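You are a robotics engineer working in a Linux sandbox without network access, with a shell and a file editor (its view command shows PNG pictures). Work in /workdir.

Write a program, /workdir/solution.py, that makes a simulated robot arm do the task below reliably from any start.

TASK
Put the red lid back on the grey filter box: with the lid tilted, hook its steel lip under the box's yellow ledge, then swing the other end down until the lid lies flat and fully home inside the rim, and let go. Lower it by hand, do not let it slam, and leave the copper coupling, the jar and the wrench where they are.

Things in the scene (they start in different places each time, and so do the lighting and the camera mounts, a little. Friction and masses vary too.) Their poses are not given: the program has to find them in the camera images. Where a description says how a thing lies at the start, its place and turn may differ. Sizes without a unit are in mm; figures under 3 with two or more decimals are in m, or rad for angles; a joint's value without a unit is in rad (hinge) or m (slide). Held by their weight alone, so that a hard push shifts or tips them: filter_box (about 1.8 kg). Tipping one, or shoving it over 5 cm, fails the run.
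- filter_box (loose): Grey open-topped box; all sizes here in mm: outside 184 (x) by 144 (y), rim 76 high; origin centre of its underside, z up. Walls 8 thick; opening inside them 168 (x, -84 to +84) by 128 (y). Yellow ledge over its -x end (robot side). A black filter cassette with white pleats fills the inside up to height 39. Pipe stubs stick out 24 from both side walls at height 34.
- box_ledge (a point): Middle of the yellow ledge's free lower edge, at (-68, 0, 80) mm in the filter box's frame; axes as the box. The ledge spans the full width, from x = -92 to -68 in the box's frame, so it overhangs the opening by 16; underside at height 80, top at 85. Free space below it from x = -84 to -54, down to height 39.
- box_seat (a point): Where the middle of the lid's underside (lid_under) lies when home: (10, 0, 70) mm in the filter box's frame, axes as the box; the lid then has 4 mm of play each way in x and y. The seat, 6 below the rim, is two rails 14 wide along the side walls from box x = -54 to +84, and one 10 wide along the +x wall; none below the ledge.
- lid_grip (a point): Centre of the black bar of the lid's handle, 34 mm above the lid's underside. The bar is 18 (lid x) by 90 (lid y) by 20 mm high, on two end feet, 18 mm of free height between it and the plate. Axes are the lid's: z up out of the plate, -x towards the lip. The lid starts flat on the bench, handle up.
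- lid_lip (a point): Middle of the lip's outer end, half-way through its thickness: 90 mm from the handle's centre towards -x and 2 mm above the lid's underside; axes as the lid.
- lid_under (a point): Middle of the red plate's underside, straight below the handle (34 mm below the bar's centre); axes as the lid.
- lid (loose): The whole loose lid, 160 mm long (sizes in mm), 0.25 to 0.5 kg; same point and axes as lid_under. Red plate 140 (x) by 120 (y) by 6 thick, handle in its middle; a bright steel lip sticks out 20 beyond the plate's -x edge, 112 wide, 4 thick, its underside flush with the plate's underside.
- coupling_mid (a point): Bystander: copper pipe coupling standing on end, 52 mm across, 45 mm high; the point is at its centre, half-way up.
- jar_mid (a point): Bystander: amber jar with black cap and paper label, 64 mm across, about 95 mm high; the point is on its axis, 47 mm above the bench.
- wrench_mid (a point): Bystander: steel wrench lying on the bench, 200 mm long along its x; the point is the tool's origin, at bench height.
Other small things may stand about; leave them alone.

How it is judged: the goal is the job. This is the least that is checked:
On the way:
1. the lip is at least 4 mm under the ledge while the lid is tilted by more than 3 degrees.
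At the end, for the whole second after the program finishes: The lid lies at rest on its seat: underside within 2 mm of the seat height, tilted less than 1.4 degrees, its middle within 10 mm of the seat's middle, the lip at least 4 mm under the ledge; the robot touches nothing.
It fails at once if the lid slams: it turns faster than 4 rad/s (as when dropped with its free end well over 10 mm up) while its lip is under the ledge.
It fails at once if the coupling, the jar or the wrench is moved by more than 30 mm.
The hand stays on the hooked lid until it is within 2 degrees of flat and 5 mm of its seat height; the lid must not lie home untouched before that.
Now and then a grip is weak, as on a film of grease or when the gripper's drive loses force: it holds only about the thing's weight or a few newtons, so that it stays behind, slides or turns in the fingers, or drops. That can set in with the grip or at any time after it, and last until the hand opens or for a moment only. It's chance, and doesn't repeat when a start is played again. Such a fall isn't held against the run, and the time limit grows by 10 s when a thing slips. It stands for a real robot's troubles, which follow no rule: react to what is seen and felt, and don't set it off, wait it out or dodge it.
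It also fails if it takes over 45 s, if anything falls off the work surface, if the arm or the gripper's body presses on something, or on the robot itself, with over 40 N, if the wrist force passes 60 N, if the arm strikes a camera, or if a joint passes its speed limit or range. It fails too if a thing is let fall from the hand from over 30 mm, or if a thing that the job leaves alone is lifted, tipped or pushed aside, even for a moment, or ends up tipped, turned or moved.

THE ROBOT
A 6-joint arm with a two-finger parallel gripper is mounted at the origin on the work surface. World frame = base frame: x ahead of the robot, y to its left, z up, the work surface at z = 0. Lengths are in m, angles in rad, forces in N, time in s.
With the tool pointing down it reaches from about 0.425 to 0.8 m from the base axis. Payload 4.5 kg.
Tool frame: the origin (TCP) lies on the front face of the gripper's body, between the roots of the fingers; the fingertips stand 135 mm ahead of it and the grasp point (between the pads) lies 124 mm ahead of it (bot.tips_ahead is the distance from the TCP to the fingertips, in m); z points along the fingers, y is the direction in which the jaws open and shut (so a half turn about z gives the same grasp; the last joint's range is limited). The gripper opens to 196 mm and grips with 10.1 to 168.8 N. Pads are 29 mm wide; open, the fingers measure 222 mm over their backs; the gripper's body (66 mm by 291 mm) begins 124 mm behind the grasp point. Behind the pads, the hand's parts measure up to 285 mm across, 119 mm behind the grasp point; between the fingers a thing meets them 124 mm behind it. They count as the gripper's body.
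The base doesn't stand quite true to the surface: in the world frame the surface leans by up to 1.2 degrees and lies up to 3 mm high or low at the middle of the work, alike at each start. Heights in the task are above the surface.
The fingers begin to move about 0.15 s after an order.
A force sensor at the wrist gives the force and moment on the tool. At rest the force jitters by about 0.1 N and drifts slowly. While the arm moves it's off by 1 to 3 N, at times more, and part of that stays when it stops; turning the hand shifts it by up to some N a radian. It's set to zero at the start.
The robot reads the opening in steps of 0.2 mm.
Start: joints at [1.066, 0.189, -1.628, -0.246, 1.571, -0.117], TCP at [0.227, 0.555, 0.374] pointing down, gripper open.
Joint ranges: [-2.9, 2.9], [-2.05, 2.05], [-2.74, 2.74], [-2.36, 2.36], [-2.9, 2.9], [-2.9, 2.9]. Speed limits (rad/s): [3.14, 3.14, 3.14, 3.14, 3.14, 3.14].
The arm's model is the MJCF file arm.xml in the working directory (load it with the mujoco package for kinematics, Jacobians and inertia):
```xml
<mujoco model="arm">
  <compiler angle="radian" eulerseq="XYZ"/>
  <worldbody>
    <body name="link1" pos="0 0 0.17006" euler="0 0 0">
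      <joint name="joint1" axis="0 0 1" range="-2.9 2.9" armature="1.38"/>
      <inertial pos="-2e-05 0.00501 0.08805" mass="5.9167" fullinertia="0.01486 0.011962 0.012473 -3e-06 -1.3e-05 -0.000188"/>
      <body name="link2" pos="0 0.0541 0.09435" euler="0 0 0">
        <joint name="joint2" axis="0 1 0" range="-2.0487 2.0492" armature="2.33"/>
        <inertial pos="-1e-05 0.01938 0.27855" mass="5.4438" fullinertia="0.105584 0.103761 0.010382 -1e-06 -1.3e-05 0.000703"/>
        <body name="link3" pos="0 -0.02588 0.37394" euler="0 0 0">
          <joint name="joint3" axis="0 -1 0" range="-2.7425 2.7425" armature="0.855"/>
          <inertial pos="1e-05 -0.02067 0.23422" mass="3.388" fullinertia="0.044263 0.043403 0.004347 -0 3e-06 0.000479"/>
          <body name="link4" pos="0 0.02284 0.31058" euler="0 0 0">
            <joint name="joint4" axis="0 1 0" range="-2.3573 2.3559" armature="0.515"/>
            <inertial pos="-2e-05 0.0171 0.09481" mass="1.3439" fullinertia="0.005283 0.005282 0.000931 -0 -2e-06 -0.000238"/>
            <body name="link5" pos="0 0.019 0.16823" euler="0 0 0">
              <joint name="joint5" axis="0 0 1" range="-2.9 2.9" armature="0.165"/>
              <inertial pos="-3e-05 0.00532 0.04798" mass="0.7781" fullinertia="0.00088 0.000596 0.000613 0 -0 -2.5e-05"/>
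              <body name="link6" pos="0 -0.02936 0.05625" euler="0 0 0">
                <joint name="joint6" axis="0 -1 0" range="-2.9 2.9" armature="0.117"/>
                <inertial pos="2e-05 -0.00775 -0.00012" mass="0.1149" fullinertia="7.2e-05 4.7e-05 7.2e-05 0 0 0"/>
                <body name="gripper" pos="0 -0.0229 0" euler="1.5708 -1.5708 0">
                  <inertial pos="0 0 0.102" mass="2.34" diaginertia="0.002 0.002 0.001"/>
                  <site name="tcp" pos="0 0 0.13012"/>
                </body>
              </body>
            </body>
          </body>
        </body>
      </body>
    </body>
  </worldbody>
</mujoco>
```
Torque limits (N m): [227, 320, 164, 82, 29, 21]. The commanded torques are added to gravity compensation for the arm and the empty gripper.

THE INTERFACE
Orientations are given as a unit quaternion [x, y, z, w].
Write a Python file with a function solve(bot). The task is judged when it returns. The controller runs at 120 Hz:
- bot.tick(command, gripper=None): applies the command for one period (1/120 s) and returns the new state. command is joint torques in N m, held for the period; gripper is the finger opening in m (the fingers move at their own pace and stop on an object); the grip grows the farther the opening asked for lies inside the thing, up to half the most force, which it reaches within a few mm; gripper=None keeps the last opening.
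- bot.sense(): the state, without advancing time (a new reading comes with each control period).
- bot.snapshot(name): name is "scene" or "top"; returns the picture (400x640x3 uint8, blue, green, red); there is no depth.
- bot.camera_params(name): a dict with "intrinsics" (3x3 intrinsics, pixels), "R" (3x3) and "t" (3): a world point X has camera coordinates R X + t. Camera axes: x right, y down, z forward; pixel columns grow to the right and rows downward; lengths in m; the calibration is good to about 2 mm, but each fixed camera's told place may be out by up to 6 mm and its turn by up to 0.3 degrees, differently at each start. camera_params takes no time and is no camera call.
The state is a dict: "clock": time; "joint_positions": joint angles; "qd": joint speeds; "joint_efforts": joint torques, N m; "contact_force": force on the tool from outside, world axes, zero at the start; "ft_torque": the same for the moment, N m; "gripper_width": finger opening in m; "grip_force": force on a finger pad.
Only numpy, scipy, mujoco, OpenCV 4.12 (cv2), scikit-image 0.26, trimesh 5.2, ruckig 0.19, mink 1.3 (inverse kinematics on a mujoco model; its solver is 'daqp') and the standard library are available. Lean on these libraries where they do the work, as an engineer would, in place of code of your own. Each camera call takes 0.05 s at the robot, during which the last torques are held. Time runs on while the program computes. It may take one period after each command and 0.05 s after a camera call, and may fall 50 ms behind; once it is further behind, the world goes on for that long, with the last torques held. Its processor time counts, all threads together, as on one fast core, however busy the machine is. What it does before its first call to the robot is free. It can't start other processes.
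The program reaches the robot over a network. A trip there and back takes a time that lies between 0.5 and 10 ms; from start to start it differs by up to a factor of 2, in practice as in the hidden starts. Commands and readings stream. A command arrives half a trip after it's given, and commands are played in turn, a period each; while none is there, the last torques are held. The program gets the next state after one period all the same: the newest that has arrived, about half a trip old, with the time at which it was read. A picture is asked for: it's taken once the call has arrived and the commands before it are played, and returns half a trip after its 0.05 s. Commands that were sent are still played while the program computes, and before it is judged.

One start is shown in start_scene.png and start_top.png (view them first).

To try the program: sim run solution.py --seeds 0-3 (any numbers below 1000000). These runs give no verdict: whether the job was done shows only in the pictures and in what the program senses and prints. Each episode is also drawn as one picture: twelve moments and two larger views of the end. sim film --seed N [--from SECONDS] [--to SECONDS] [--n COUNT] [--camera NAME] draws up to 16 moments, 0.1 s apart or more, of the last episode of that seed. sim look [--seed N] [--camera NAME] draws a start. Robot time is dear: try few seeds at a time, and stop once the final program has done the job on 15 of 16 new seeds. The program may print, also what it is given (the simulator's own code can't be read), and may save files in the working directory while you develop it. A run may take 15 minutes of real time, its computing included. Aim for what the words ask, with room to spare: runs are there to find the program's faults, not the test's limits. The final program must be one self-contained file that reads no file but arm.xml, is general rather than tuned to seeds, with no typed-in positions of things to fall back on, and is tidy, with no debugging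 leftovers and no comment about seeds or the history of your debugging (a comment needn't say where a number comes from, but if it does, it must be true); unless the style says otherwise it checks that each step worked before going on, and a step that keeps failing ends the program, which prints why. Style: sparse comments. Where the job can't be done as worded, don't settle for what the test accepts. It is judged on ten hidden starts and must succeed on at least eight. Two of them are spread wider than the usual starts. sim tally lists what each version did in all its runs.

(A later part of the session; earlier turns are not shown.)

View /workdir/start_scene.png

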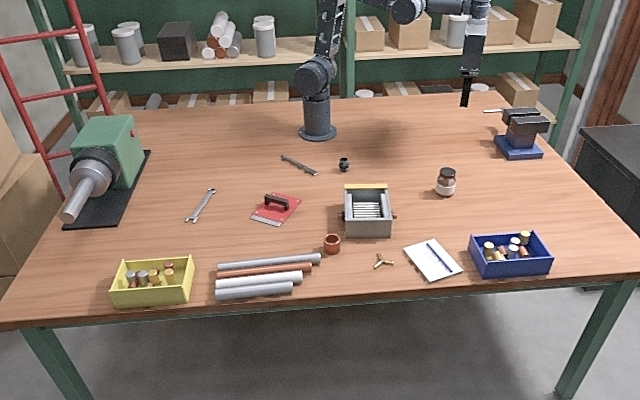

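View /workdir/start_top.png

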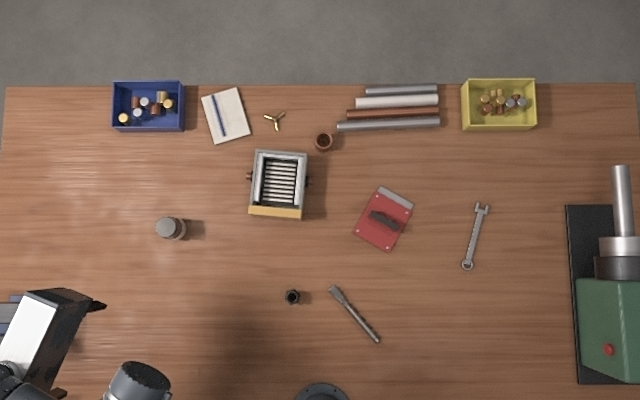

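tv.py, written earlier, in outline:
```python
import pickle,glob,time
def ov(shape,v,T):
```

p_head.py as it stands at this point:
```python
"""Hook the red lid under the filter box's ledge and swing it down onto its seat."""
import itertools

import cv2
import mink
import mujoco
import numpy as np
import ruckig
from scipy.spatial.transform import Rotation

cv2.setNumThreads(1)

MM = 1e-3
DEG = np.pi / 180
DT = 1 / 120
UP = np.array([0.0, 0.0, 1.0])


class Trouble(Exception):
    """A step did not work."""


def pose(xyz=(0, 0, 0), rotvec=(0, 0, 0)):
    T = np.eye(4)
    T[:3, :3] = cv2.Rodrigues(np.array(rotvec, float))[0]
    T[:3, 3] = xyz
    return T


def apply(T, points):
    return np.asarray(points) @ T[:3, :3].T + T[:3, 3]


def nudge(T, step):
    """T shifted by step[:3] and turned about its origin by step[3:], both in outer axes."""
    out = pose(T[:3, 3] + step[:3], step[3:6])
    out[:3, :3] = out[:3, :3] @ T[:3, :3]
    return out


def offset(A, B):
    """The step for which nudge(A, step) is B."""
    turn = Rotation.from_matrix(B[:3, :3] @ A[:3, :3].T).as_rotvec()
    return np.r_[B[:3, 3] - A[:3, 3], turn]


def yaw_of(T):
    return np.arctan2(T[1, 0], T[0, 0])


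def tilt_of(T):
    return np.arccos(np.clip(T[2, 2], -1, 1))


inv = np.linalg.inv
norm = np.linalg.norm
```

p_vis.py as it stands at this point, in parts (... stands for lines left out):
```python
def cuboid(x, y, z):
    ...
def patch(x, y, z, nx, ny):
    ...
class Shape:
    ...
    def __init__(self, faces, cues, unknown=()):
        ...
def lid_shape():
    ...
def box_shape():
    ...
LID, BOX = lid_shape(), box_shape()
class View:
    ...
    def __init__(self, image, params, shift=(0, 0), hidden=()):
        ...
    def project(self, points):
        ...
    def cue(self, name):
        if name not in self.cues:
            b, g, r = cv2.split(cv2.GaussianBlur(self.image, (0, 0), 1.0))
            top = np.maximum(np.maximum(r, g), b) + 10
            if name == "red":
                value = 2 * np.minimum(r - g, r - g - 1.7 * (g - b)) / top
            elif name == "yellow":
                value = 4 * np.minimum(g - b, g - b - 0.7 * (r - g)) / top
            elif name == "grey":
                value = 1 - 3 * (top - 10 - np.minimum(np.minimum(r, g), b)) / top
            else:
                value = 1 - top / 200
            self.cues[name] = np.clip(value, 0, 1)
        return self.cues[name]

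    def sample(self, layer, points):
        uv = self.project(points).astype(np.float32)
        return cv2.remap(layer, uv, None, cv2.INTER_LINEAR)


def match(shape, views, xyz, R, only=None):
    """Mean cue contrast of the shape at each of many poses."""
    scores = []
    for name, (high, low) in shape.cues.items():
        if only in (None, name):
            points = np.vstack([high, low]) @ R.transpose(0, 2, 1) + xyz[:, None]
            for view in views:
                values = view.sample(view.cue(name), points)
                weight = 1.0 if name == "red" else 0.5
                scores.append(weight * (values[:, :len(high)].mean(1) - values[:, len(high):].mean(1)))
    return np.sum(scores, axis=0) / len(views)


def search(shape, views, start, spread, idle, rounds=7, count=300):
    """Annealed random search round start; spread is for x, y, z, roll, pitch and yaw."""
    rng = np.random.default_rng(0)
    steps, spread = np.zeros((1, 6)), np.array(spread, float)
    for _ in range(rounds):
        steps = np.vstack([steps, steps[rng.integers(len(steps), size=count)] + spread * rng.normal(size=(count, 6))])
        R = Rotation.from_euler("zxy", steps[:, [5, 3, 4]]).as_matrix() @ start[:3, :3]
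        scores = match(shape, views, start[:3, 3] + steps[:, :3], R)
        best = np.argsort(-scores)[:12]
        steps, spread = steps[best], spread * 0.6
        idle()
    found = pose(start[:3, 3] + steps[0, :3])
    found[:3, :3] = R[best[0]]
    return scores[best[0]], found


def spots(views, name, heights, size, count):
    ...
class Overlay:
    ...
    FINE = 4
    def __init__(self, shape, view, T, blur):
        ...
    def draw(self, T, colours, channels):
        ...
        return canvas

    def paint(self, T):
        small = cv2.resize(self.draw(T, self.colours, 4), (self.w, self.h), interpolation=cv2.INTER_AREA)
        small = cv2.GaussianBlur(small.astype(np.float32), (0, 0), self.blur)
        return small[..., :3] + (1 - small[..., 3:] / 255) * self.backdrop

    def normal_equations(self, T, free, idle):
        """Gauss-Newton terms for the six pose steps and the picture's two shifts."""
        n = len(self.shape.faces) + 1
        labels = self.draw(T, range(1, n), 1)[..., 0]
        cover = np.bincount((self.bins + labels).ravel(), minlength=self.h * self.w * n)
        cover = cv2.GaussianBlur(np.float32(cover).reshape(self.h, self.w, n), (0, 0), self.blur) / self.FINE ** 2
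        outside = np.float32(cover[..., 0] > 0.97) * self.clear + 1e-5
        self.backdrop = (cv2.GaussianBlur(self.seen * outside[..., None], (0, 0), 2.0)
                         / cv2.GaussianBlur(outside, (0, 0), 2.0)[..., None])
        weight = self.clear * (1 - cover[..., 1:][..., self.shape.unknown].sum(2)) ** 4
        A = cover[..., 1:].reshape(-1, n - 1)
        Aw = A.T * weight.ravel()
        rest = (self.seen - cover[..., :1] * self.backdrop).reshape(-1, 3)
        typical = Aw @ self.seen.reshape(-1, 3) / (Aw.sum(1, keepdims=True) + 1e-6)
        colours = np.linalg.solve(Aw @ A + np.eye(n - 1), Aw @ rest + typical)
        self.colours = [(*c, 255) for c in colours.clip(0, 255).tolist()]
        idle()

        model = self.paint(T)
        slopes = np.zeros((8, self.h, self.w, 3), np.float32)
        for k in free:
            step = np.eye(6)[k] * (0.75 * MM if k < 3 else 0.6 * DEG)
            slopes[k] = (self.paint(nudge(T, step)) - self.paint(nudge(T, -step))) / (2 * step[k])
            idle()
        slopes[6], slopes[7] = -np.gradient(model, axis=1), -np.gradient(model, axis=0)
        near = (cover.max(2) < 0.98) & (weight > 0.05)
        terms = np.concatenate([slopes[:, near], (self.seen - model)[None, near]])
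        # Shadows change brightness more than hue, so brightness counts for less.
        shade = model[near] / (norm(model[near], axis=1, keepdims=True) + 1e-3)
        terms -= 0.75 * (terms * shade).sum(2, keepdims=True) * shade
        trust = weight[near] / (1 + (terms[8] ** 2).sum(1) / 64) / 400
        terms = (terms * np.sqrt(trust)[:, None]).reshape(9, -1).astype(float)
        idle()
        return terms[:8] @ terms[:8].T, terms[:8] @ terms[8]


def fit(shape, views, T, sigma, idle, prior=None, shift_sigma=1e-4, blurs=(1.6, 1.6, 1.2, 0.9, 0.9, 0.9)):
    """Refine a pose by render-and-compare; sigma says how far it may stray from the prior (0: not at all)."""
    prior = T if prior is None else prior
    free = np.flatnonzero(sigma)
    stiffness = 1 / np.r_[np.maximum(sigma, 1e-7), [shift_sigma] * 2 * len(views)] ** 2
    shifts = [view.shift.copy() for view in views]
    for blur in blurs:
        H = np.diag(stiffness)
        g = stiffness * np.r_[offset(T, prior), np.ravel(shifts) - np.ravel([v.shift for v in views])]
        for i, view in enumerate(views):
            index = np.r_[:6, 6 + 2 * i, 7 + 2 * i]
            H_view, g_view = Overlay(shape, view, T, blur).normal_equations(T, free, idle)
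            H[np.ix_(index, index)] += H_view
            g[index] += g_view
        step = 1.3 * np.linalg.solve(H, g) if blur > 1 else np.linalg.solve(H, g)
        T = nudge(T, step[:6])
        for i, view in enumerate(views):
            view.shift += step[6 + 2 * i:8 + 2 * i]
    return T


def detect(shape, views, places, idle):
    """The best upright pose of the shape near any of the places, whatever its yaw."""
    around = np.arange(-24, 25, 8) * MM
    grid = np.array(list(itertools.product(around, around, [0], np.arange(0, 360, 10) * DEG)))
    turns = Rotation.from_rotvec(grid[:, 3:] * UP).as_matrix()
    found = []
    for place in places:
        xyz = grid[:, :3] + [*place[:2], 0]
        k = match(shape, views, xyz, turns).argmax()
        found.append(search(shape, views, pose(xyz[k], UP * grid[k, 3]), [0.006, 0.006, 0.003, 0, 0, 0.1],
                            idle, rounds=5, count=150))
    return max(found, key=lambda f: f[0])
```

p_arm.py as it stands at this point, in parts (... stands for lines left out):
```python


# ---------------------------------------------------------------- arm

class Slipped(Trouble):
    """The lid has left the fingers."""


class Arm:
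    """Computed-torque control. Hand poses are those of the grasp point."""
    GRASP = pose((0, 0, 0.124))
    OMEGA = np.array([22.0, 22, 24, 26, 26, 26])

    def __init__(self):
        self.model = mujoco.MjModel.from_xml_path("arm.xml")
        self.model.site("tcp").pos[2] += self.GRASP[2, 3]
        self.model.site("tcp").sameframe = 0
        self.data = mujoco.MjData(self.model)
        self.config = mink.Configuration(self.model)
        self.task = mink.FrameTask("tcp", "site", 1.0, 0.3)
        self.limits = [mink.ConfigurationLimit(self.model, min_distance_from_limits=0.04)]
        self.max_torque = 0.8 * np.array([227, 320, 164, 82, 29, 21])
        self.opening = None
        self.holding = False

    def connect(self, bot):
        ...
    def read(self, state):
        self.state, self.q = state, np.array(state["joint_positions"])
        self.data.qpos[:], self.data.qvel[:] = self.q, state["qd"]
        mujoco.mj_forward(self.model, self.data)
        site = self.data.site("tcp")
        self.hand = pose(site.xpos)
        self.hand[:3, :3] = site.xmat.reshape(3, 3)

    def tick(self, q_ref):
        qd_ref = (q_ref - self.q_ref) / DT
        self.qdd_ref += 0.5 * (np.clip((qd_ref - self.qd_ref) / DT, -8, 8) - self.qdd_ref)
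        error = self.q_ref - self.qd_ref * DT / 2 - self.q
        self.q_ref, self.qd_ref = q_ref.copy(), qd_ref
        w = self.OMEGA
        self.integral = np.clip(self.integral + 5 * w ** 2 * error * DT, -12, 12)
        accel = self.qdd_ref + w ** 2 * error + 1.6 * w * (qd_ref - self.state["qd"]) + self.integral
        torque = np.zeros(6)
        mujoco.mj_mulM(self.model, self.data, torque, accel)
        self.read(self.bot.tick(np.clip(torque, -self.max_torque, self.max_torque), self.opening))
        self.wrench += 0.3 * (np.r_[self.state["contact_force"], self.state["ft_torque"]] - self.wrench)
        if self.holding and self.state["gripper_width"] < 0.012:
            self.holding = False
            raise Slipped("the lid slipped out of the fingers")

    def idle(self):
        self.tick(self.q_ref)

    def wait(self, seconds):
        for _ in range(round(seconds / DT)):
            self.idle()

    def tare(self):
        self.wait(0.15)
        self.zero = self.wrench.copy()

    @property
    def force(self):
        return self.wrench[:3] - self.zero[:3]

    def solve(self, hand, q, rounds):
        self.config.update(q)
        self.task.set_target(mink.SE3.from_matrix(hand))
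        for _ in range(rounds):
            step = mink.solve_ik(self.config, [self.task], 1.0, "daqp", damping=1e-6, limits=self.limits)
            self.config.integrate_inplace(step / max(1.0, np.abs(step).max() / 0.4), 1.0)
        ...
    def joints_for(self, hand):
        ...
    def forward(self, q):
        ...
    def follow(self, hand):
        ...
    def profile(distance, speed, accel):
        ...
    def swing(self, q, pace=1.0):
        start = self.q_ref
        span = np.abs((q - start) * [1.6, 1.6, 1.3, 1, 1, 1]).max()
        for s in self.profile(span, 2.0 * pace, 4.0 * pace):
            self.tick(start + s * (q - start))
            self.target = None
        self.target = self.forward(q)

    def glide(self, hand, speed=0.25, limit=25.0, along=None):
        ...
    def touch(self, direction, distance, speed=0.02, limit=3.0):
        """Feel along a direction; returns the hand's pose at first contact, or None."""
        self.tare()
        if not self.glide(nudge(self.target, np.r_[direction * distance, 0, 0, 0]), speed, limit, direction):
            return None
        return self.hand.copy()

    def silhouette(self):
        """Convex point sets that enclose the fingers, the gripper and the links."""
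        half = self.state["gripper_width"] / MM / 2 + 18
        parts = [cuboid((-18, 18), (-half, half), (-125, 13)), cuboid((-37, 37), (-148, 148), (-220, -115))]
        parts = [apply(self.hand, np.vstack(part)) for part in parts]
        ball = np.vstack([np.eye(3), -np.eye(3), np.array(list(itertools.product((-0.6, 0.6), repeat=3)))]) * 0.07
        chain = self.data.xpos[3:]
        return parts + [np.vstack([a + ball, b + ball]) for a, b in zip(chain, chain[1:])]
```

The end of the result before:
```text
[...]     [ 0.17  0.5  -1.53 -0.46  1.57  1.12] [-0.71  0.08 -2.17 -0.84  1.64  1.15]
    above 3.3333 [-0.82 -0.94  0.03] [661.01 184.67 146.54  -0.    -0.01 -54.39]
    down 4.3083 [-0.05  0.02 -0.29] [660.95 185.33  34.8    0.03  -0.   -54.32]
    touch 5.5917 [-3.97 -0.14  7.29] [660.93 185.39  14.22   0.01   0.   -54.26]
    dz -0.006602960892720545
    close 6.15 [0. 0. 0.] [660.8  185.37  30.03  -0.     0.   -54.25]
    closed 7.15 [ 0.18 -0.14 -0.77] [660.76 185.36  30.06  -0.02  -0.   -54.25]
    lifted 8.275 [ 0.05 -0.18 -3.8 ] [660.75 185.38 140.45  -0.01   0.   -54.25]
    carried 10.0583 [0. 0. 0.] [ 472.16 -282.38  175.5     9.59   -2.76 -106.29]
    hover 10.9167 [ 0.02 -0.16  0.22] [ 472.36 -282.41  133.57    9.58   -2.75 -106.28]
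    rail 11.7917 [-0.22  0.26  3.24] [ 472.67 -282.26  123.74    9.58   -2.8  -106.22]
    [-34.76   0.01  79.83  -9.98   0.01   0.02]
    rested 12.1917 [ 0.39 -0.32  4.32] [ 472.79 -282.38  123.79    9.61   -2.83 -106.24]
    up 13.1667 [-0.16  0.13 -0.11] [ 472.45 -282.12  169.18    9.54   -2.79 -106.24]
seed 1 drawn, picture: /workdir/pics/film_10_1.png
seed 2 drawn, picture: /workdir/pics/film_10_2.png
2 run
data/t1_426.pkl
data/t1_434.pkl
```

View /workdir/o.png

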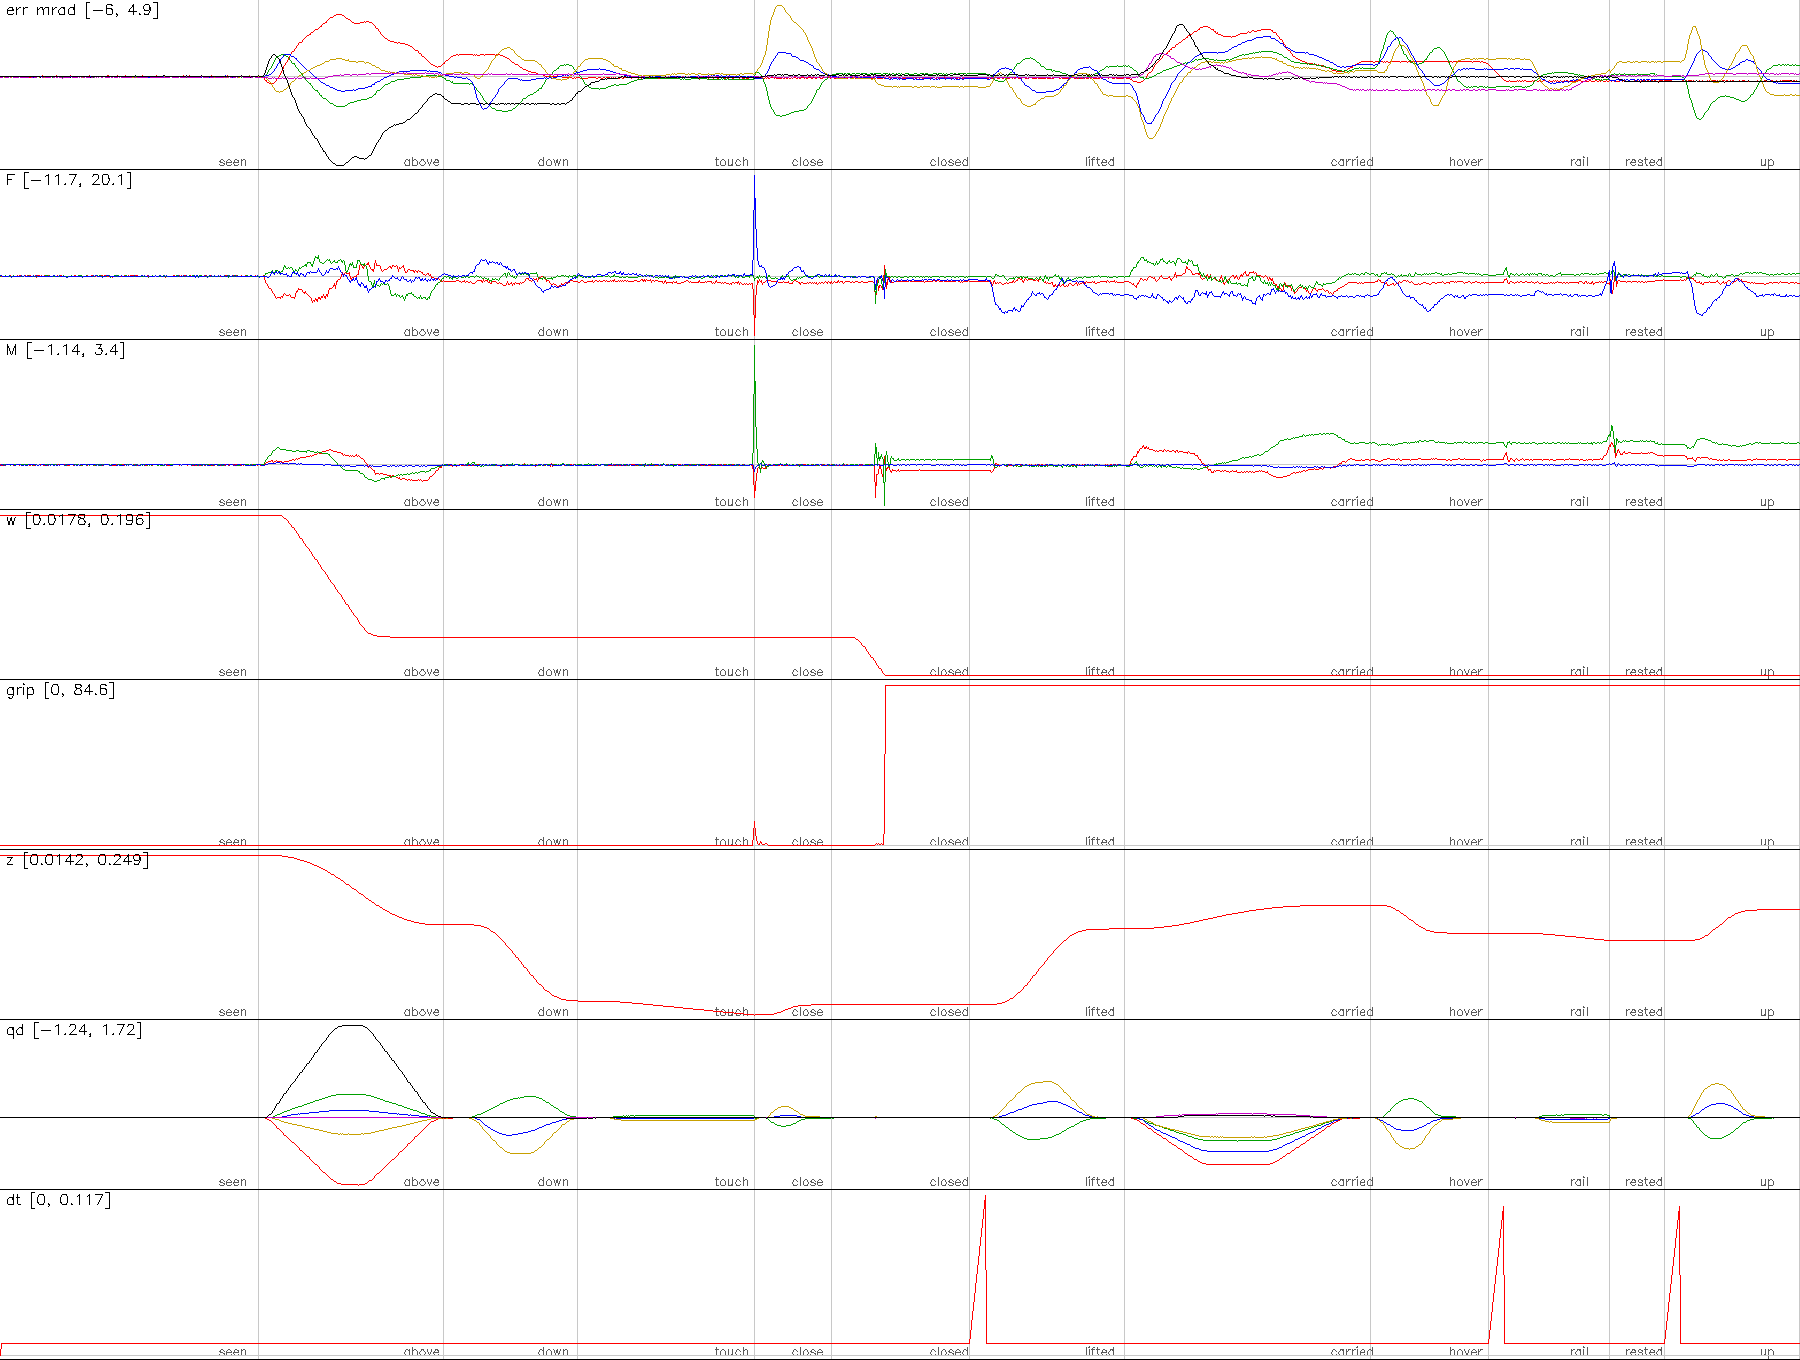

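```bash
cd /workdir; cat > th.py <<'E'
from tv import *
rows=[]
for f in sorted(glob.glob('data/t1_*')):
    d=pickle.load(open(f,'rb'))
    for k in (1,3):
        ims,hand,sil=d['pics'][k]; T=hand@inv(d['G']); r=[]
        for i in(0,1):
            v=View(ims[i],d['p'][i],d['sh'][i],sil)
            r.append(ov(LID,v,T))
            v.image*= (.5+.5*v.clear[...,None]); 
            c=v.project(apply(T,LID.faces)).reshape(-1,2).mean(0).astype(int)-45
            r.append(cv2.resize(v.image[c[1]:c[1]+90,c[0]:c[0]+90].astype(np.uint8),None,fx=5,fy=5,interpolation=cv2.INTER_CUBIC))
        rows.append(np.hstack(r))
cv2.imwrite('o.png',np.vstack(rows))
E
python th.py
```

View /workdir/o.png

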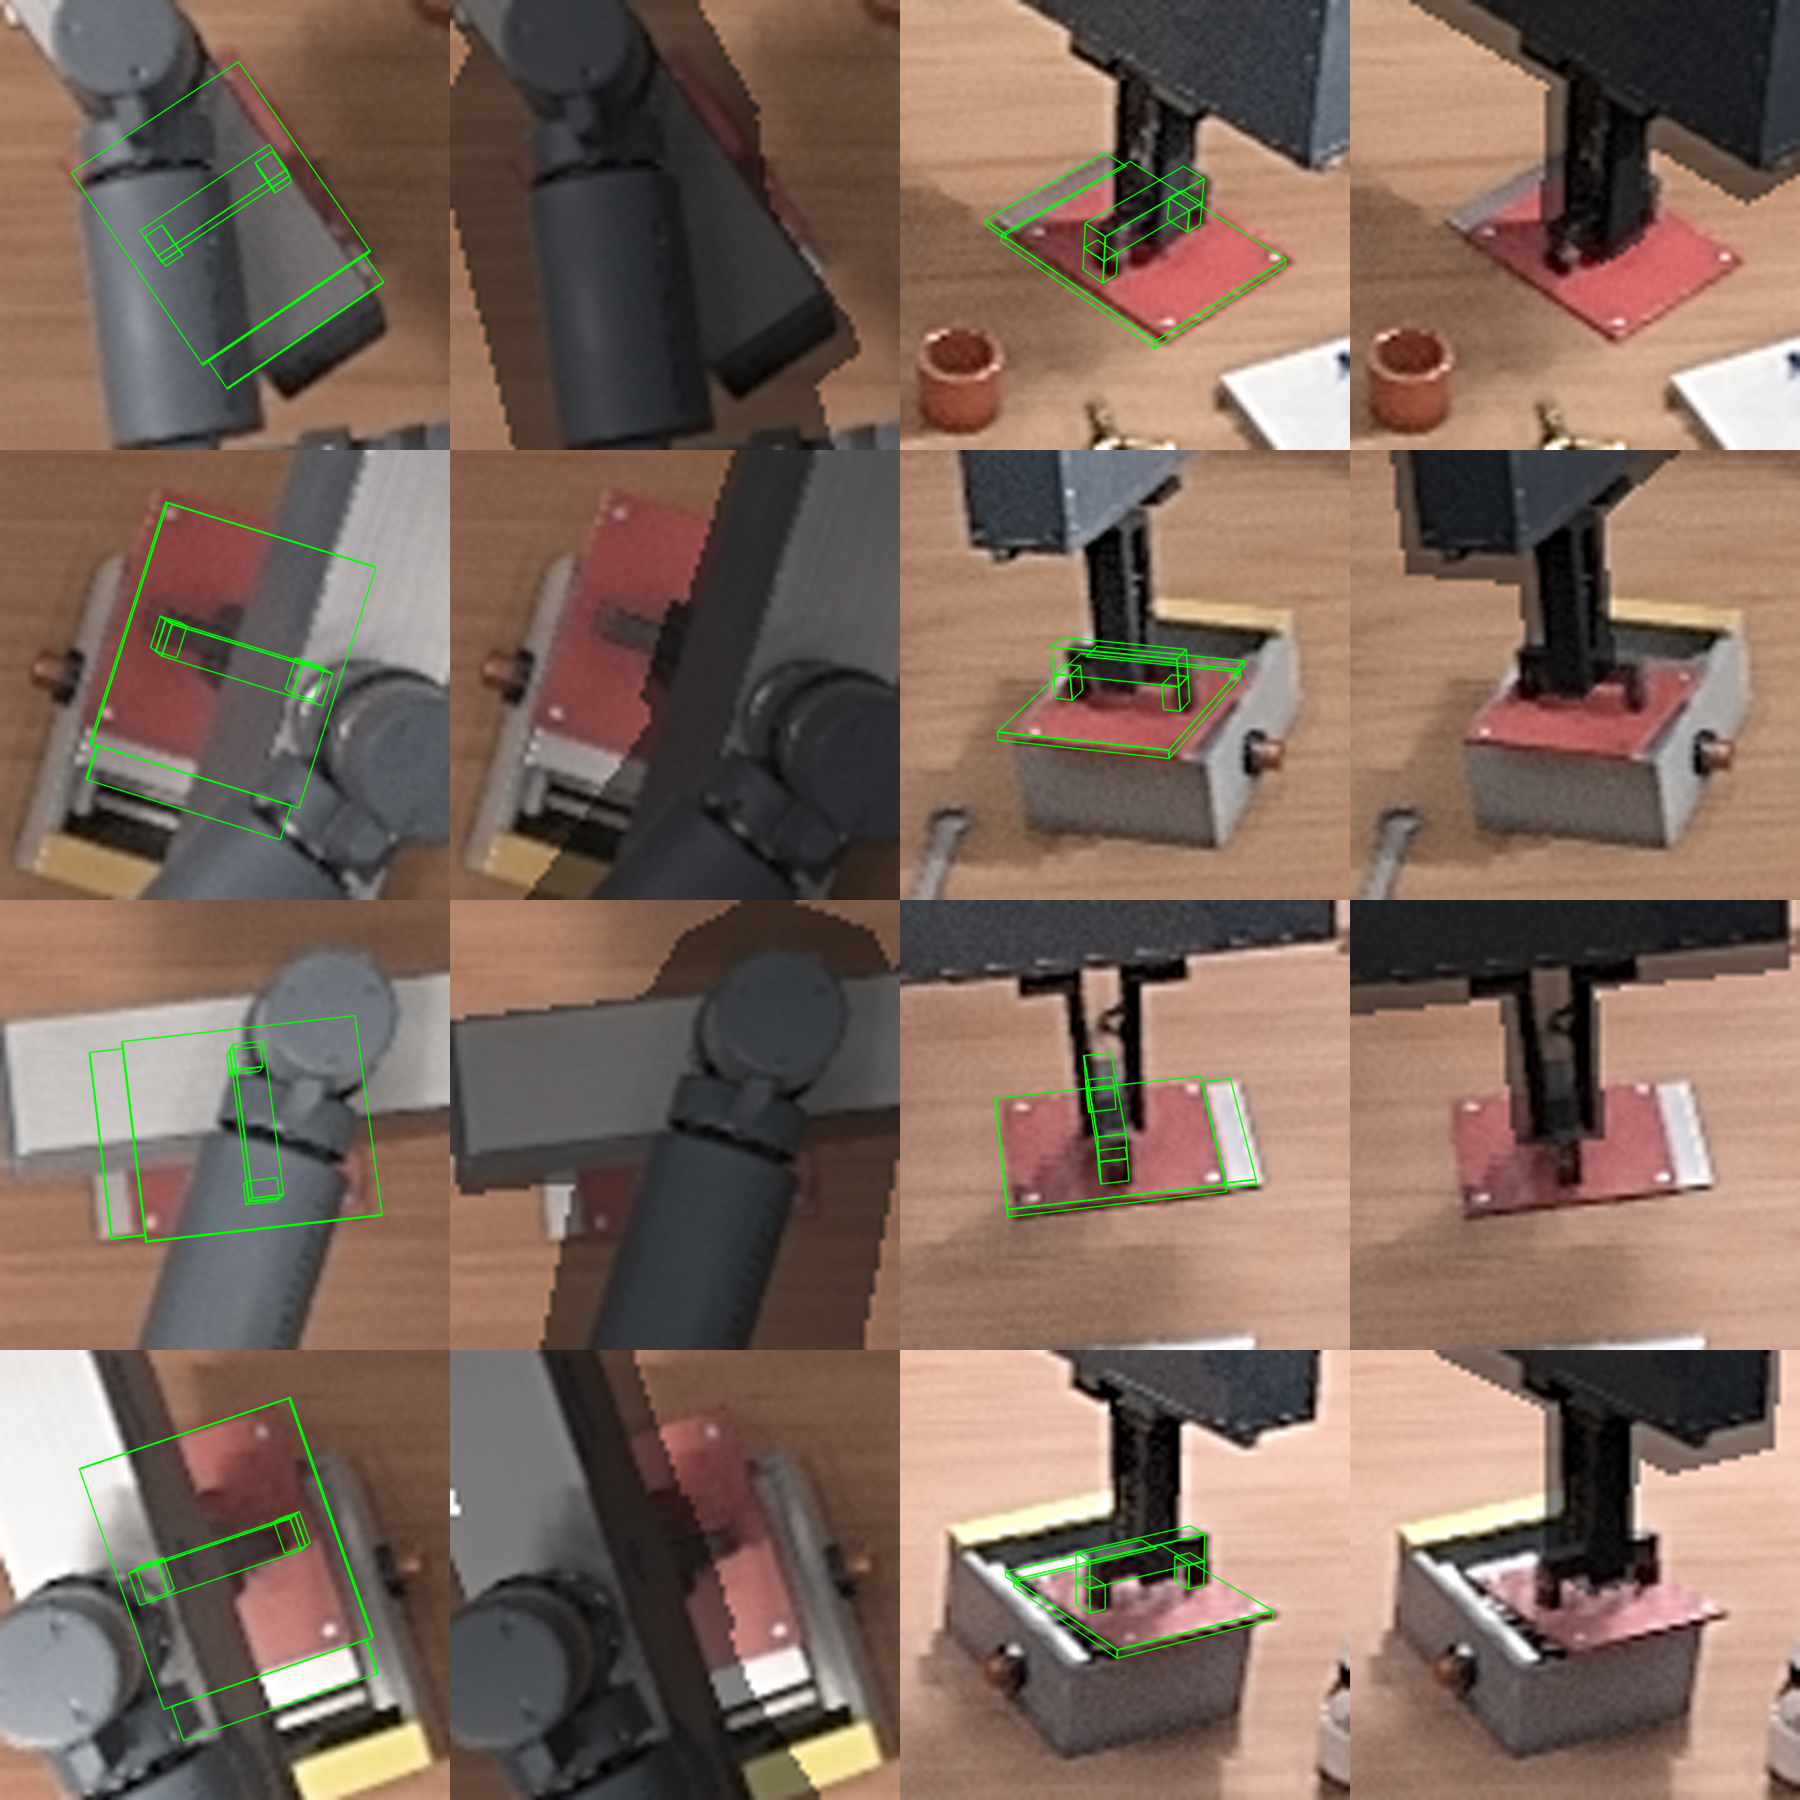

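```bash
cd /workdir; python - <<'E'
s=open('p_head.py').read()
s=s.replace("import itertools\n","import itertools\nimport time\n").replace("from scipy.spatial","from scipy.linalg import block_diag\nfrom scipy.spatial")
s=s.replace('''

inv = np.linalg.inv
norm = np.linalg.norm
''','''

def standing(T, normal):
    """T, turned the least way that brings its z axis onto normal."""
    return nudge(T, np.r_[0, 0, 0, np.cross(T[:3, 2], normal)])
''').replace("UP = np.array([0.0, 0.0, 1.0])\n","UP = np.array([0.0, 0.0, 1.0])\ninv, norm = np.linalg.inv, np.linalg.norm\n")
s=s.replace('''    """A step did not work."""
''','''    """A step did not work."""


class Hopeless(Exception):
    """Trying again would not help."""
''')
open('p_head.py','w').write(s)

s=open('p_vis.py').read()
s=s.replace("self.cues[name] = np.clip(value, 0, 1)","self.cues[name] = np.clip(value, 0, 1) * self.clear + 0.4 * (1 - self.clear)")
s=s.replace('''def match(shape, views, xyz, R, only=None):''','def match(shape, views, xyz, R):')
a=s.index("        if only in (None"); b=s.index("    return np.sum(scores")
s=s[:a]+'''        points = np.vstack([high, low]) @ R.transpose(0, 2, 1) + xyz[:, None]
        weight = 1.0 if name == "red" else 0.5
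        for view in views:
            values = view.sample(view.cue(name), points)
            scores.append(weight * (values[:, :len(high)].mean(1) - values[:, len(high):].mean(1)))
'''+s[b:]
s=s.replace('R = Rotation.from_euler("zxy", steps[:, [5, 3, 4]]).as_matrix() @ start[:3, :3]','R = start[:3, :3] @ Rotation.from_euler("xyz", steps[:, 3:]).as_matrix()')
s=s.replace("def normal_equations(self, T, free, idle)","def normal_equations(self, T, idle)").replace("for k in free:","for k in range(6):").replace("normal_equations(T, free, idle)","normal_equations(T, idle)")
a=s.index("def fit("); b=s.index("        for i, view in enumerate(views):\n            index")
s=s[:a]+'''def fit(shape, views, T, prior, sigma, idle, shift_sigma=1e-4, blurs=(1.6, 1.6, 1.2, 0.9, 0.9, 0.9)):
    """Refine a pose by render-and-compare.

    sigma (mm and degrees, in the prior's axes) says how far it may stray from the prior,
    shift_sigma (pixels) how far each picture may be shifted to make the cameras agree.
    """
    axes = block_diag(prior[:3, :3], prior[:3, :3], np.eye(2 * len(views)))
    sigma = np.r_[np.multiply(sigma, [MM] * 3 + [DEG] * 3), [shift_sigma] * 2 * len(views)]
    stiffness = axes / sigma ** 2 @ axes.T
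    shifts = np.ravel([view.shift for view in views])
    for blur in blurs:
        H = stiffness.copy()
        g = stiffness @ np.r_[offset(T, prior), shifts - np.ravel([view.shift for view in views])]
'''+s[b:]
s=s.replace("step = 1.3 * np.linalg.solve(H, g) if blur > 1 else np.linalg.solve(H, g)","step = np.linalg.solve(H, g) * (1.3 if blur > 1 else 1.0)")
s=s.replace("        k = match(shape, views, xyz, turns).argmax()\n","        k = match(shape, views, xyz, turns).argmax()\n        idle()\n")
open('p_vis.py','w').write(s)

s=open('p_arm.py').read()
s=s.replace('''class Slipped(Trouble):
    """The lid has left the fingers."""


''','')
s=s.replace('raise Slipped(','raise Trouble(')
s=s.replace('''    GRASP = pose((0, 0, 0.124))
''','''    GRASP_AHEAD = 0.124
    SENSOR = (0, 0, -0.254)
''').replace("self.GRASP[2, 3]","self.GRASP_AHEAD")
s=s.replace('''        self.state, self.q = state, np.array(state["joint_positions"])
''','''        self.state, self.q = state, np.array(state["joint_positions"])
        self.read_at = time.process_time()
''')
a=s.index("    def idle(self)"); b=s.index("    def tare(")
s=s[:a]+'''    def idle(self):
        """Keeps the arm served during long computations."""
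        if time.process_time() - self.read_at > 0.7 * DT:
            self.tick(self.q_ref)

    def wait(self, seconds):
        for _ in range(round(seconds / DT)):
            self.tick(self.q_ref)

    def brake(self):
        speed = self.qd_ref
        for share in np.linspace(1, 0, int(np.abs(speed).max() / 6 / DT) + 2):
            self.tick(self.q_ref + share * speed * DT)
        self.target = self.forward(self.q_ref)

'''+s[b:]
s=s.replace("            self.target = None\n","")
s=s.replace('''    def silhouette(self):''','''    def press(self, point, direction, push, seconds, travel):
        """Push along a direction, giving way to other forces and to moments about the point."""
        start = self.target
        for _ in range(round(seconds / DT)):
            force = self.force
            moment = self.wrench[3:] - self.zero[3:] + np.cross(apply(self.hand, self.SENSOR) - point, force)
            moment -= (moment @ direction) * direction
            turn = np.clip(0.05 * moment, -0.04, 0.04)
            within = (self.target[:3, 3] - start[:3, 3]) @ direction < travel
            shift = np.clip(1.2 * MM * (force + within * push * direction), -0.01, 0.01)
            self.follow(nudge(self.target, DT * np.r_[shift + np.cross(turn, self.target[:3, 3] - point), turn]))

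    def set_fingers(self, opening):
        """Order an opening and wait until the fingers have reached it or grip something."""
        self.opening = opening
        for _ in range(round(1.2 / DT)):
            self.tick(self.q_ref)
            if abs(self.state["gripper_width"] - opening) < 3 * MM or not opening and self.state["grip_force"] > 60:
                break

    def silhouette(self):''')
open('p_arm.py','w').write(s)
E
cat > p_job.py <<'E'


# ---------------------------------------------------------------- the job

LIP = np.array([-0.090, 0, 0])
HOME = pose((0.010, 0, 0.070))
GRIPS = [pose((0, 0, 0.033), UP * side * np.pi / 2) @ pose(rotvec=(np.pi, 0, 0)) for side in (1, -1)]
TILT = 10 * DEG
OPEN = 0.06
CARRY_HEIGHT = 0.12
ATTEMPTS = 4


class Job:
    """Poses are kept as the cameras see them; bias takes them to where the arm finds them."""

    def __init__(self, bot):
        self.bot, self.arm = bot, Arm()
        self.arm.connect(bot)
        self.parked = self.arm.q_ref
        self.cameras = {name: bot.camera_params(name) for name in ("top", "scene")}
        self.shifts = np.zeros((2, 2))
        self.bias = np.zeros(3)
        self.grip = GRIPS[0]
        self.box = self.lid = self.rest = None

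    def hand_for(self, lid):
        return pose(self.bias) @ lid @ self.grip

    def lid_at(self, hand):
        return pose(-self.bias) @ hand @ inv(self.grip)

    def lip_at(self, hand):
        """The lower edge of the lip's end, in mm in the box's frame."""
        return apply(inv(self.box) @ self.lid_at(hand), LIP) / MM

    def hooking(self, x, z=None, tilt=TILT):
        """Lid pose with its lip at (x, z) mm in the box; by default the underside just clears the rails' ends."""
        z = 72.5 + (x + 54) * np.tan(tilt) if z is None else z
        return self.box @ pose((x * MM, 0, z * MM), (0, -tilt, 0)) @ pose(-LIP)

    def move(self, lid, speed=0.25, limit=15.0):
        if self.arm.glide(self.hand_for(lid), speed, limit):
            raise Trouble("the hand or the lid ran into something")

    # ------------------------------------------------------------ looking

    def photograph(self):
        return [self.bot.snapshot(name) for name in self.cameras]

    def views(self, pictures, hidden=()):
        hidden = [part - self.bias for part in self.arm.silhouette()] + list(hidden)
        views = [View(*given, hidden) for given in zip(pictures, self.cameras.values(), self.shifts)]
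        self.arm.idle()
        return views

    def survey(self):
        """Find the box and the lid, both standing on the bench."""
        idle, views = self.arm.idle, self.views(self.photograph())
        score, box = detect(BOX, views, spots(views, "grey", [0.06], 0.05, 5), idle)
        if score < 0.25:
            raise Trouble("the box was not found")
        box = fit(BOX, views, box, pose([*box[:2, 3], 0], UP * yaw_of(box)), [20, 20, 3, 0.8, 0.8, 6], idle,
                  shift_sigma=1.5, blurs=(1.6, 1.6, 1.6, 1.2, 1.2, 0.9, 0.9, 0.9))
        score, lid = detect(LID, views, spots(views, "red", [0.006], 0.045, 3), idle)
        if score < 0.3:
            raise Trouble("the lid was not found")
        lid = fit(LID, views, lid, lid, [20, 20, 10, 0.8, 0.8, 6], idle)
        normal = (box[:3, 2] + lid[:3, 2]) / 2
        self.shifts = np.array([view.shift for view in views])
        self.box, self.lid = standing(box, normal), standing(lid, normal)
        self.rest = self.lid

    def check_box(self, pictures, lid):
        """Follow the box if it has been shoved."""
        views = self.views(pictures, [apply(lid @ np.diag([1.08, 1.08, 1, 1]), LID.faces.reshape(-1, 3))])
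        box = fit(BOX, views, self.box, self.box, [10, 10, 0.01, 0.01, 0.01, 4], self.arm.idle, blurs=(1.6, 1.2, 0.9))
        step = offset(self.box, box)
        if norm(step[:3]) > 2 * MM or norm(step[3:]) > 1.5 * DEG:
            box = search(BOX, views, box, [0.004, 0.004, 0, 0, 0, 0.04], self.arm.idle, rounds=3)[1]
            self.box = fit(BOX, views, box, self.box, [20, 20, 0.01, 0.01, 0.01, 8], self.arm.idle)

    def find_lid(self):
        """Find the lid, tilted or not, after it has left the hand at self.lid."""
        idle, pictures = self.arm.idle, self.photograph()
        views = self.views(pictures)
        spot = next(spots(views, "red", np.arange(0.006, 0.1, 0.02), 0.04, 1))
        starts = [pose(spot, UP * (yaw_of(self.lid) + turn)) for turn in (0, -0.7, 0.7)]
        found = [search(LID, views, start, [0.012, 0.012, 0.012, 0.3, 0.3, 0.3], idle, 9, 500) for start in starts]
        found.append(search(LID, views, self.lid, [0.005, 0.005, 0.005, 0.03, 0.03, 0.03], idle, 4))
        score, lid = max(found, key=lambda f: f[0])
        if score < 0.25:
            raise Trouble("the lid was not found")
        self.check_box(pictures, lid)
        if self.under_ledge(lid):
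            ledge, end_wall = cuboid((-92, -66), (-72, 72), (79, 86)), cuboid((83, 92), (-72, 72), (0, 77))
            views = self.views(pictures, [apply(self.box, np.vstack(part)) for part in (ledge, end_wall)])
        self.lid = fit(LID, views, lid, lid, [15, 15, 15, 10, 10, 10], idle,
                       blurs=(1.6, 1.6, 1.6, 1.2, 1.2, 0.9, 0.9, 0.9))

    def under_ledge(self, lid):
        x, y, z = apply(inv(self.box) @ lid, LIP) / MM
        return -95 < x < -62 and abs(y) < 30 and 45 < z < 80

    def track(self, height_sigma):
        """Measure where the held lid is. Returns the pictures."""
        self.arm.wait(0.1)
        pictures = self.photograph()
        views, expected = self.views(pictures), self.lid_at(self.arm.hand)
        lid = search(LID, views, expected, [0.006, 0.006, height_sigma * MM, 0.08, 0, 0], self.arm.idle, 5)[1]
        lid = fit(LID, views, lid, expected, [12, 12, height_sigma, 6, 0.3, 0.3], self.arm.idle)
        step = offset(expected, lid)
        if norm(step[3:]) > 3 * DEG or abs(step[2]) > 9 * MM:
            self.grip = inv(lid) @ pose(-self.bias) @ self.arm.hand
            raise Trouble("the lid has moved in the fingers")
        # The jaws centre the bar, so only an error along it lies in the grip.
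        along_bar = step[:3] @ expected[:3, 1]
        self.grip = pose((0, -along_bar, 0)) @ self.grip
        self.bias -= step[:3] - along_bar * expected[:3, 1]
        return pictures

    # ------------------------------------------------------------ steps

    def choose_grip(self, above):
        """Of the two ways round, the one that turns the wrist least; returns the joints above the lid."""
        options = []
        for self.grip in GRIPS:
            first, last = (self.arm.joints_for(self.hand_for(lid)) for lid in (above, self.hooking(-30, 125)))
            if first is not None and last is not None:
                cost = 2 * abs(first[5] - last[5]) + abs(first[5] - self.arm.q[5])
                options.append((cost + 20 * (max(abs(first[5]), abs(last[5])) > 2.75), self.grip, first))
        if not options:
            raise Hopeless("the lid or the box is out of reach")
        _, self.grip, q = min(options, key=lambda option: option[0])
        return q

    def pick(self):
        arm, normal = self.arm, self.lid[:3, 2]
        if tilt_of(self.lid) > 50 * DEG:
            raise Hopeless("the lid lies too steeply to be taken by its handle")
        arm.opening = OPEN
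        arm.swing(self.choose_grip(self.lid @ pose((0, 0, 0.1))))
        arm.tare()
        self.move(self.lid @ pose((0, 0, -0.002)))
        contact = arm.touch(-normal, 0.03)
        if contact is None:
            raise Trouble("the fingertips did not find the lid's plate")
        tips = apply(contact, (0, 0, self.bot.tips_ahead - arm.GRASP_AHEAD))
        self.bias += normal * (apply(inv(self.lid), tips - self.bias)[2] - 0.006)
        arm.glide(self.hand_for(self.lid), 0.1)
        arm.set_fingers(0.0)
        arm.wait(0.1)
        if abs(arm.state["gripper_width"] - 0.018) > 0.003 or arm.state["grip_force"] < 40:
            raise Trouble("no firm grip on the handle")
        arm.holding = True

    def lift(self):
        lid = self.lid
        if self.under_ledge(lid):
            self.unhook()
            lid = self.lid_at(self.arm.target)
        rise = max(CARRY_HEIGHT + self.box[2, 3] - apply(lid, LID.faces)[..., 2].min(), 0.02)
        self.move(pose(UP * rise) @ lid, limit=25)

    def unhook(self):
        x, y, z = self.lip_at(self.arm.target)
        aside = self.box @ pose((0, y * MM, 0)) @ inv(self.box)
        self.move(aside @ self.hooking(x + 1, max(z - 1, 69)), 0.06, 25)
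        self.move(aside @ self.hooking(-45), 0.08, 25)

    def carry(self, lid):
        q = self.arm.joints_for(self.hand_for(lid))
        if q is None:
            raise Hopeless("the place for the lid is out of reach")
        self.arm.swing(q, 0.8)
        self.arm.tare()

    def land(self):
        """Set the tilted lid's lip on the rails, midway between the side walls."""
        self.carry(self.hooking(-30, 125))
        self.move(self.hooking(-30, 95))
        pictures = self.track(2.0)
        self.check_box(pictures, self.lid_at(self.arm.hand))
        for _ in range(3):
            self.move(self.hooking(-30, 83), 0.1)
            contact = self.arm.touch(-self.box[:3, 2], 0.025, limit=2.0)
            if contact is None:
                raise Trouble("the lip did not find the rails")
            self.bias += self.box[:3, 2] * (self.lip_at(contact)[2] - 70) * MM
            self.track(0.7)
            _, y, z = self.lip_at(self.arm.hand)
            if abs(y) < 2.5 and abs(z - 70) < 2.5:
                self.bias += self.box[:3, 2] * (z - 70) * MM
                return
            self.arm.glide(pose(UP * 0.01) @ self.arm.target, 0.1)
        raise Trouble("the lip would not settle between the walls")

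    def hook(self):
        """Slide the lip under the ledge until it meets the end wall."""
        self.move(self.hooking(-32), 0.08)
        self.arm.tare()
        self.move(self.hooking(-76), 0.06, 5)
        contact = self.arm.touch(-self.hooking(-76)[:3, 0], 0.014, 0.012, 2.0)
        if contact is None:
            raise Trouble("the lip did not meet the wall under the ledge")
        self.bias += self.box[:3, 0] * (self.lip_at(contact)[0] + 83.5) * MM
        self.move(self.hooking(-80.5), 0.04)

    def lower(self):
        """Swing the free end down inside the rim and press the lid onto its seat."""
        arm, up = self.arm, self.box[:3, 2]
        self.move(self.hooking(-80.5, tilt=0), 0.04, 7)
        arm.tare()
        arm.press(apply(pose(self.bias) @ self.box, HOME[:3, 3]), -up, 9.0, 1.2, 0.008)
        lid = inv(self.box) @ self.lid_at(arm.hand)
        if tilt_of(lid) > 2 * DEG or lid[2, 3] > 0.0725:
            raise Trouble("the lid did not go down onto its seat")

    def put_down(self):
        """Set a lid that is still held on the box if its lip is hooked, or else back where it first lay."""
        arm = self.arm
        lid = self.lid_at(arm.target)
        if self.under_ledge(lid):
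            self.unhook()
            lid = self.lid_at(arm.target)
        rise = CARRY_HEIGHT + self.box[2, 3] - apply(lid, LID.faces)[..., 2].min()
        arm.glide(pose(UP * max(rise, 0)) @ arm.target)
        self.carry(pose(UP * CARRY_HEIGHT) @ self.rest)
        if not arm.glide(self.hand_for(pose(UP * 0.025) @ self.rest), 0.2, 8, UP):
            if arm.touch(-UP, 0.045, 0.035) is None:
                raise Hopeless("the lid could not be set down")

    def withdraw(self):
        """Let go and clear the cameras' view."""
        arm = self.arm
        self.lid = self.lid_at(arm.hand)
        arm.holding = False
        arm.set_fingers(OPEN)
        arm.glide(arm.target @ pose((0, 0, -0.04)) if tilt_of(self.lid) > 15 * DEG else arm.target)
        arm.glide(pose(UP * max(0.18 - arm.target[2, 3], 0.04)) @ arm.target, 0.35)
        arm.swing(np.r_[self.parked[:5], arm.q_ref[5]])
        arm.wait(0.1)

    def confirm(self):
        self.find_lid()
        lid = inv(HOME) @ inv(self.box) @ self.lid
        if norm(lid[:2, 3]) > 8 * MM or abs(lid[2, 3]) > 3.5 * MM or tilt_of(lid) > 2.2 * DEG:
            raise Trouble("the lid does not lie home")

    def recover(self):
        self.arm.brake()
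        if self.arm.holding:
            try:
                self.put_down()
            except Trouble as trouble:
                print("While setting the lid down:", trouble)
                if self.arm.holding:
                    raise Hopeless("the lid is stuck") from trouble
                self.arm.brake()
        self.withdraw()

    def run(self):
        seen = False
        for _ in range(ATTEMPTS):
            released = True
            try:
                if self.box is None:
                    self.survey()
                elif not seen:
                    self.find_lid()
                seen = released = False
                self.pick()
                self.lift()
                self.land()
                self.hook()
                self.lower()
                self.withdraw()
                seen = released = True
                self.confirm()
                return
            except Trouble as trouble:
                print(f"At {self.arm.state['clock']:.1f} s: {trouble}.")
                if not released:
                    self.recover()
        raise Hopeless(f"{ATTEMPTS} attempts failed")


def solve(bot):
    job = Job(bot)
    try:
        job.run()
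        print("The lid is home.")
    except Hopeless as reason:
        print(f"Giving up: {reason}.")
E
cat > dbg.py <<'E'


import pickle, os
np.set_printoptions(precision=1,suppress=True,linewidth=150)
def sh(T): return np.r_[T[:3,3]*1e3,T[:2,2]/DEG,yaw_of(T)/DEG]
_solve=solve
def solve(bot):
    log=[];marks=[];pics=[];J={}
    t0=Arm.tick
    def tick(arm,q):
        try: t0(arm,q)
        finally:
            s=arm.state
            log.append(np.r_[s['clock'],arm.q_ref,arm.q,s['contact_force'],s['ft_torque'],s['gripper_width'],s['grip_force'],arm.hand[:3,3],s['qd'],s['joint_efforts']])
    Arm.tick=tick
    def wrap(n):
        f=getattr(Job,n)
        def g(self,*a,**k):
            J['j']=self; J['step']=n; J['t']=self.arm.state['clock']
            b0=self.box
            if n=='track': l0=self.lip_at(self.arm.hand)
            try: return f(self,*a,**k)
            finally:
                c=self.arm.state['clock']; marks.append((n,c))
                if self.box is None: pass
                elif n=='survey': print('%.1f'%c,n,sh(self.box),sh(self.lid)); J['id']='%d_%d'%(round(self.box[0,3]*100),round(self.box[1,3]*100))
                elif n=='find_lid': print('%.1f'%c,n,sh(self.lid),'in box',sh(inv(self.box)@self.lid)); pics[-1].update(lid=self.lid,box=self.box)
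                elif n=='check_box':
                    if b0 is not self.box: print('box moved',sh(inv(b0)@self.box))
                elif n=='track': print('%.1f'%c,n,l0,'->',self.lip_at(self.arm.hand),'bias',self.bias*1e3); pics[-1].update(lid=self.lid_at(self.arm.hand))
                elif n in('pick','hook'): print('%.1f'%c,n,'bias',self.bias*1e3)
                elif n=='lower': print('%.1f'%c,n,sh(inv(self.box)@self.lid_at(self.arm.hand)),self.arm.force)
                elif n in('put_down','unhook'): print('%.1f'%c,n)
        setattr(Job,n,g)
    for n in 'survey find_lid check_box track pick lift carry land hook lower put_down unhook withdraw'.split(): wrap(n)
    ph=Job.photograph
    def photograph(self):
        p=ph(self); pics.append(dict(ims=p,hand=self.arm.hand.copy(),sil=self.arm.silhouette(),bias=self.bias.copy(),grip=self.grip,box=self.box,last=self.lid,t=self.arm.state['clock'])); return p
    Job.photograph=photograph
    try: _solve(INJECT(bot,J) if 'INJECT' in globals() else bot)
    finally:
        j=J['j'];print('id',J.get('id'))
        pickle.dump(dict(log=np.array(log),pics=pics,marks=marks,sh=j.shifts,p=list(j.cameras.values())),open('data/r_%s.pkl'%J.get('id'),'wb'))
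E
cat > mk.sh <<'E'
cat p_head.py p_vis.py p_arm.py p_job.py > solution.py; cat solution.py dbg.py > run_dbg.py
E
sh mk.sh
python - <<'E'
import pickle,numpy as np,glob
for f in glob.glob('/workdir/data/t1_*'):
    d=pickle.load(open(f,'rb'));l=d['log'];m=dict(d['marks'])
    a=l[(l[:,0]>m['close'])&(l[:,0]<m['close']+.2)].mean(0); s=l[(l[:,0]>m['close'])&(l[:,0]<m['closed'])]-a
    print([np.polyfit(s[:,i],s[:,j],1)[0] for i,j in((13,17),(14,16))])
    a=l[(l[:,0]>m['hover']+.2)&(l[:,0]<m['hover']+.4)].mean(0); b=l[(l[:,0]>m['rail']+.2)&(l[:,0]<m['rested'])].mean(0); print((b-a)[13:19])
E
sim run run_dbg.py --seeds 1-2
```

```text
[np.float64(-0.17897092789835847), np.float64(0.12665279966202314)]
[ 2.14444327e-01 -2.17925019e-01  3.75586784e+00  1.66432296e-01
  2.94503983e-02 -2.90277699e-03]
[np.float64(-0.21131839427494334), np.float64(0.04480971101372207)]
[ 0.08443736 -0.41883713  3.66881853  0.08869416  0.03435194 -0.01192141]
seed 1: stopped at 28.42 s: the force at the wrist passed 60 N (28.42 s, 0.1 s of it while the program computed)
  peaks (forces smoothed over 0.04 s; joint_speed as a share of its limit): {'wrist_N': 68.73, 'joint_speed': 0.64}
  printed:
    0.6 survey [429.1 276.   -3.4   0.1  -0.   18. ] [ 580.  -129.9   -3.8    0.1   -0.   -84.8]
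    4.9 pick bias [ 0.  -0.   3.6]
    At 5.2 s: the lid slipped out of the fingers.
    9.0 find_lid [ 579.7 -128.    -4.2   -0.2    0.2  -84.8] in box [  18.5 -430.8   -0.4   -0.3    0.3 -102.8]
    13.5 pick bias [0.  0.  3.8]
    16.8 track [-29.9   0.1  95.6] -> [-33.7  10.6  98.6] bias [ 3.5  1.1 -0.2]
    18.5 track [-29.8  -0.   70. ] -> [-29.9   0.5  70.1] bias [3.9 1.3 0.1]
    21.0 hook bias [5.4 1.7 0.2]
    23.4 lower [10.1 -0.  70.1  0.3  0.2  0. ] [ 1.  -0.2 10.8]
    26.3 find_lid [422.5 285.3  59.3   4.5   8.  108.9] in box [-3.6 10.9 62.8  6.7  6.3 90.9]
    At 26.3 s: the lid does not lie home.
    28.4 pick bias [5.4 1.7 0.2]
    At 28.4 s: the hand or the lid ran into something.
    id 43_28
seed 2: stopped at 21.37 s: the force at the wrist passed 60 N (21.37 s, 0.05 s of it while the program computed)
  peaks (forces smoothed over 0.04 s; joint_speed as a share of its limit): {'wrist_N': 62.61, 'joint_speed': 0.56}
  printed:
    0.6 survey [ 425.2 -269.3    0.8   -0.1    0.7  -16.2] [659.5 185.8   1.6  -0.1   0.7  35.7]
    4.9 pick bias [ 0.  -0.1 -4.8]
    8.2 track [-29.8  -0.   95.6] -> [-24.3  10.2  92.8] bias [-5.5  1.6 -2.9]
    9.8 track [-29.8  -0.1  70. ] -> [-29.4   2.   70. ] bias [-5.6  1.6 -0.1]
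    12.5 hook bias [-5.7  1.7 -0.1]
    14.9 lower [10.1 -0.4 70.2  0.4  0.2 -0. ] [ 0.7 -1.1 10.6]
    18.6 find_lid [ 418.5 -279.    55.2   -0.5   -7.  -108.4] in box [ -3.4 -11.8  54.4   1.8  -7.6 -92.2]
    At 18.6 s: the lid does not lie home.
    21.3 pick bias [-5.7  1.7 -0.1]
    At 21.3 s: the hand or the lid ran into something.
    id 43_-27
seed 1 drawn, picture: /workdir/pics/film_12_1.png
seed 2 drawn, picture: /workdir/pics/film_12_2.png
2 run
```

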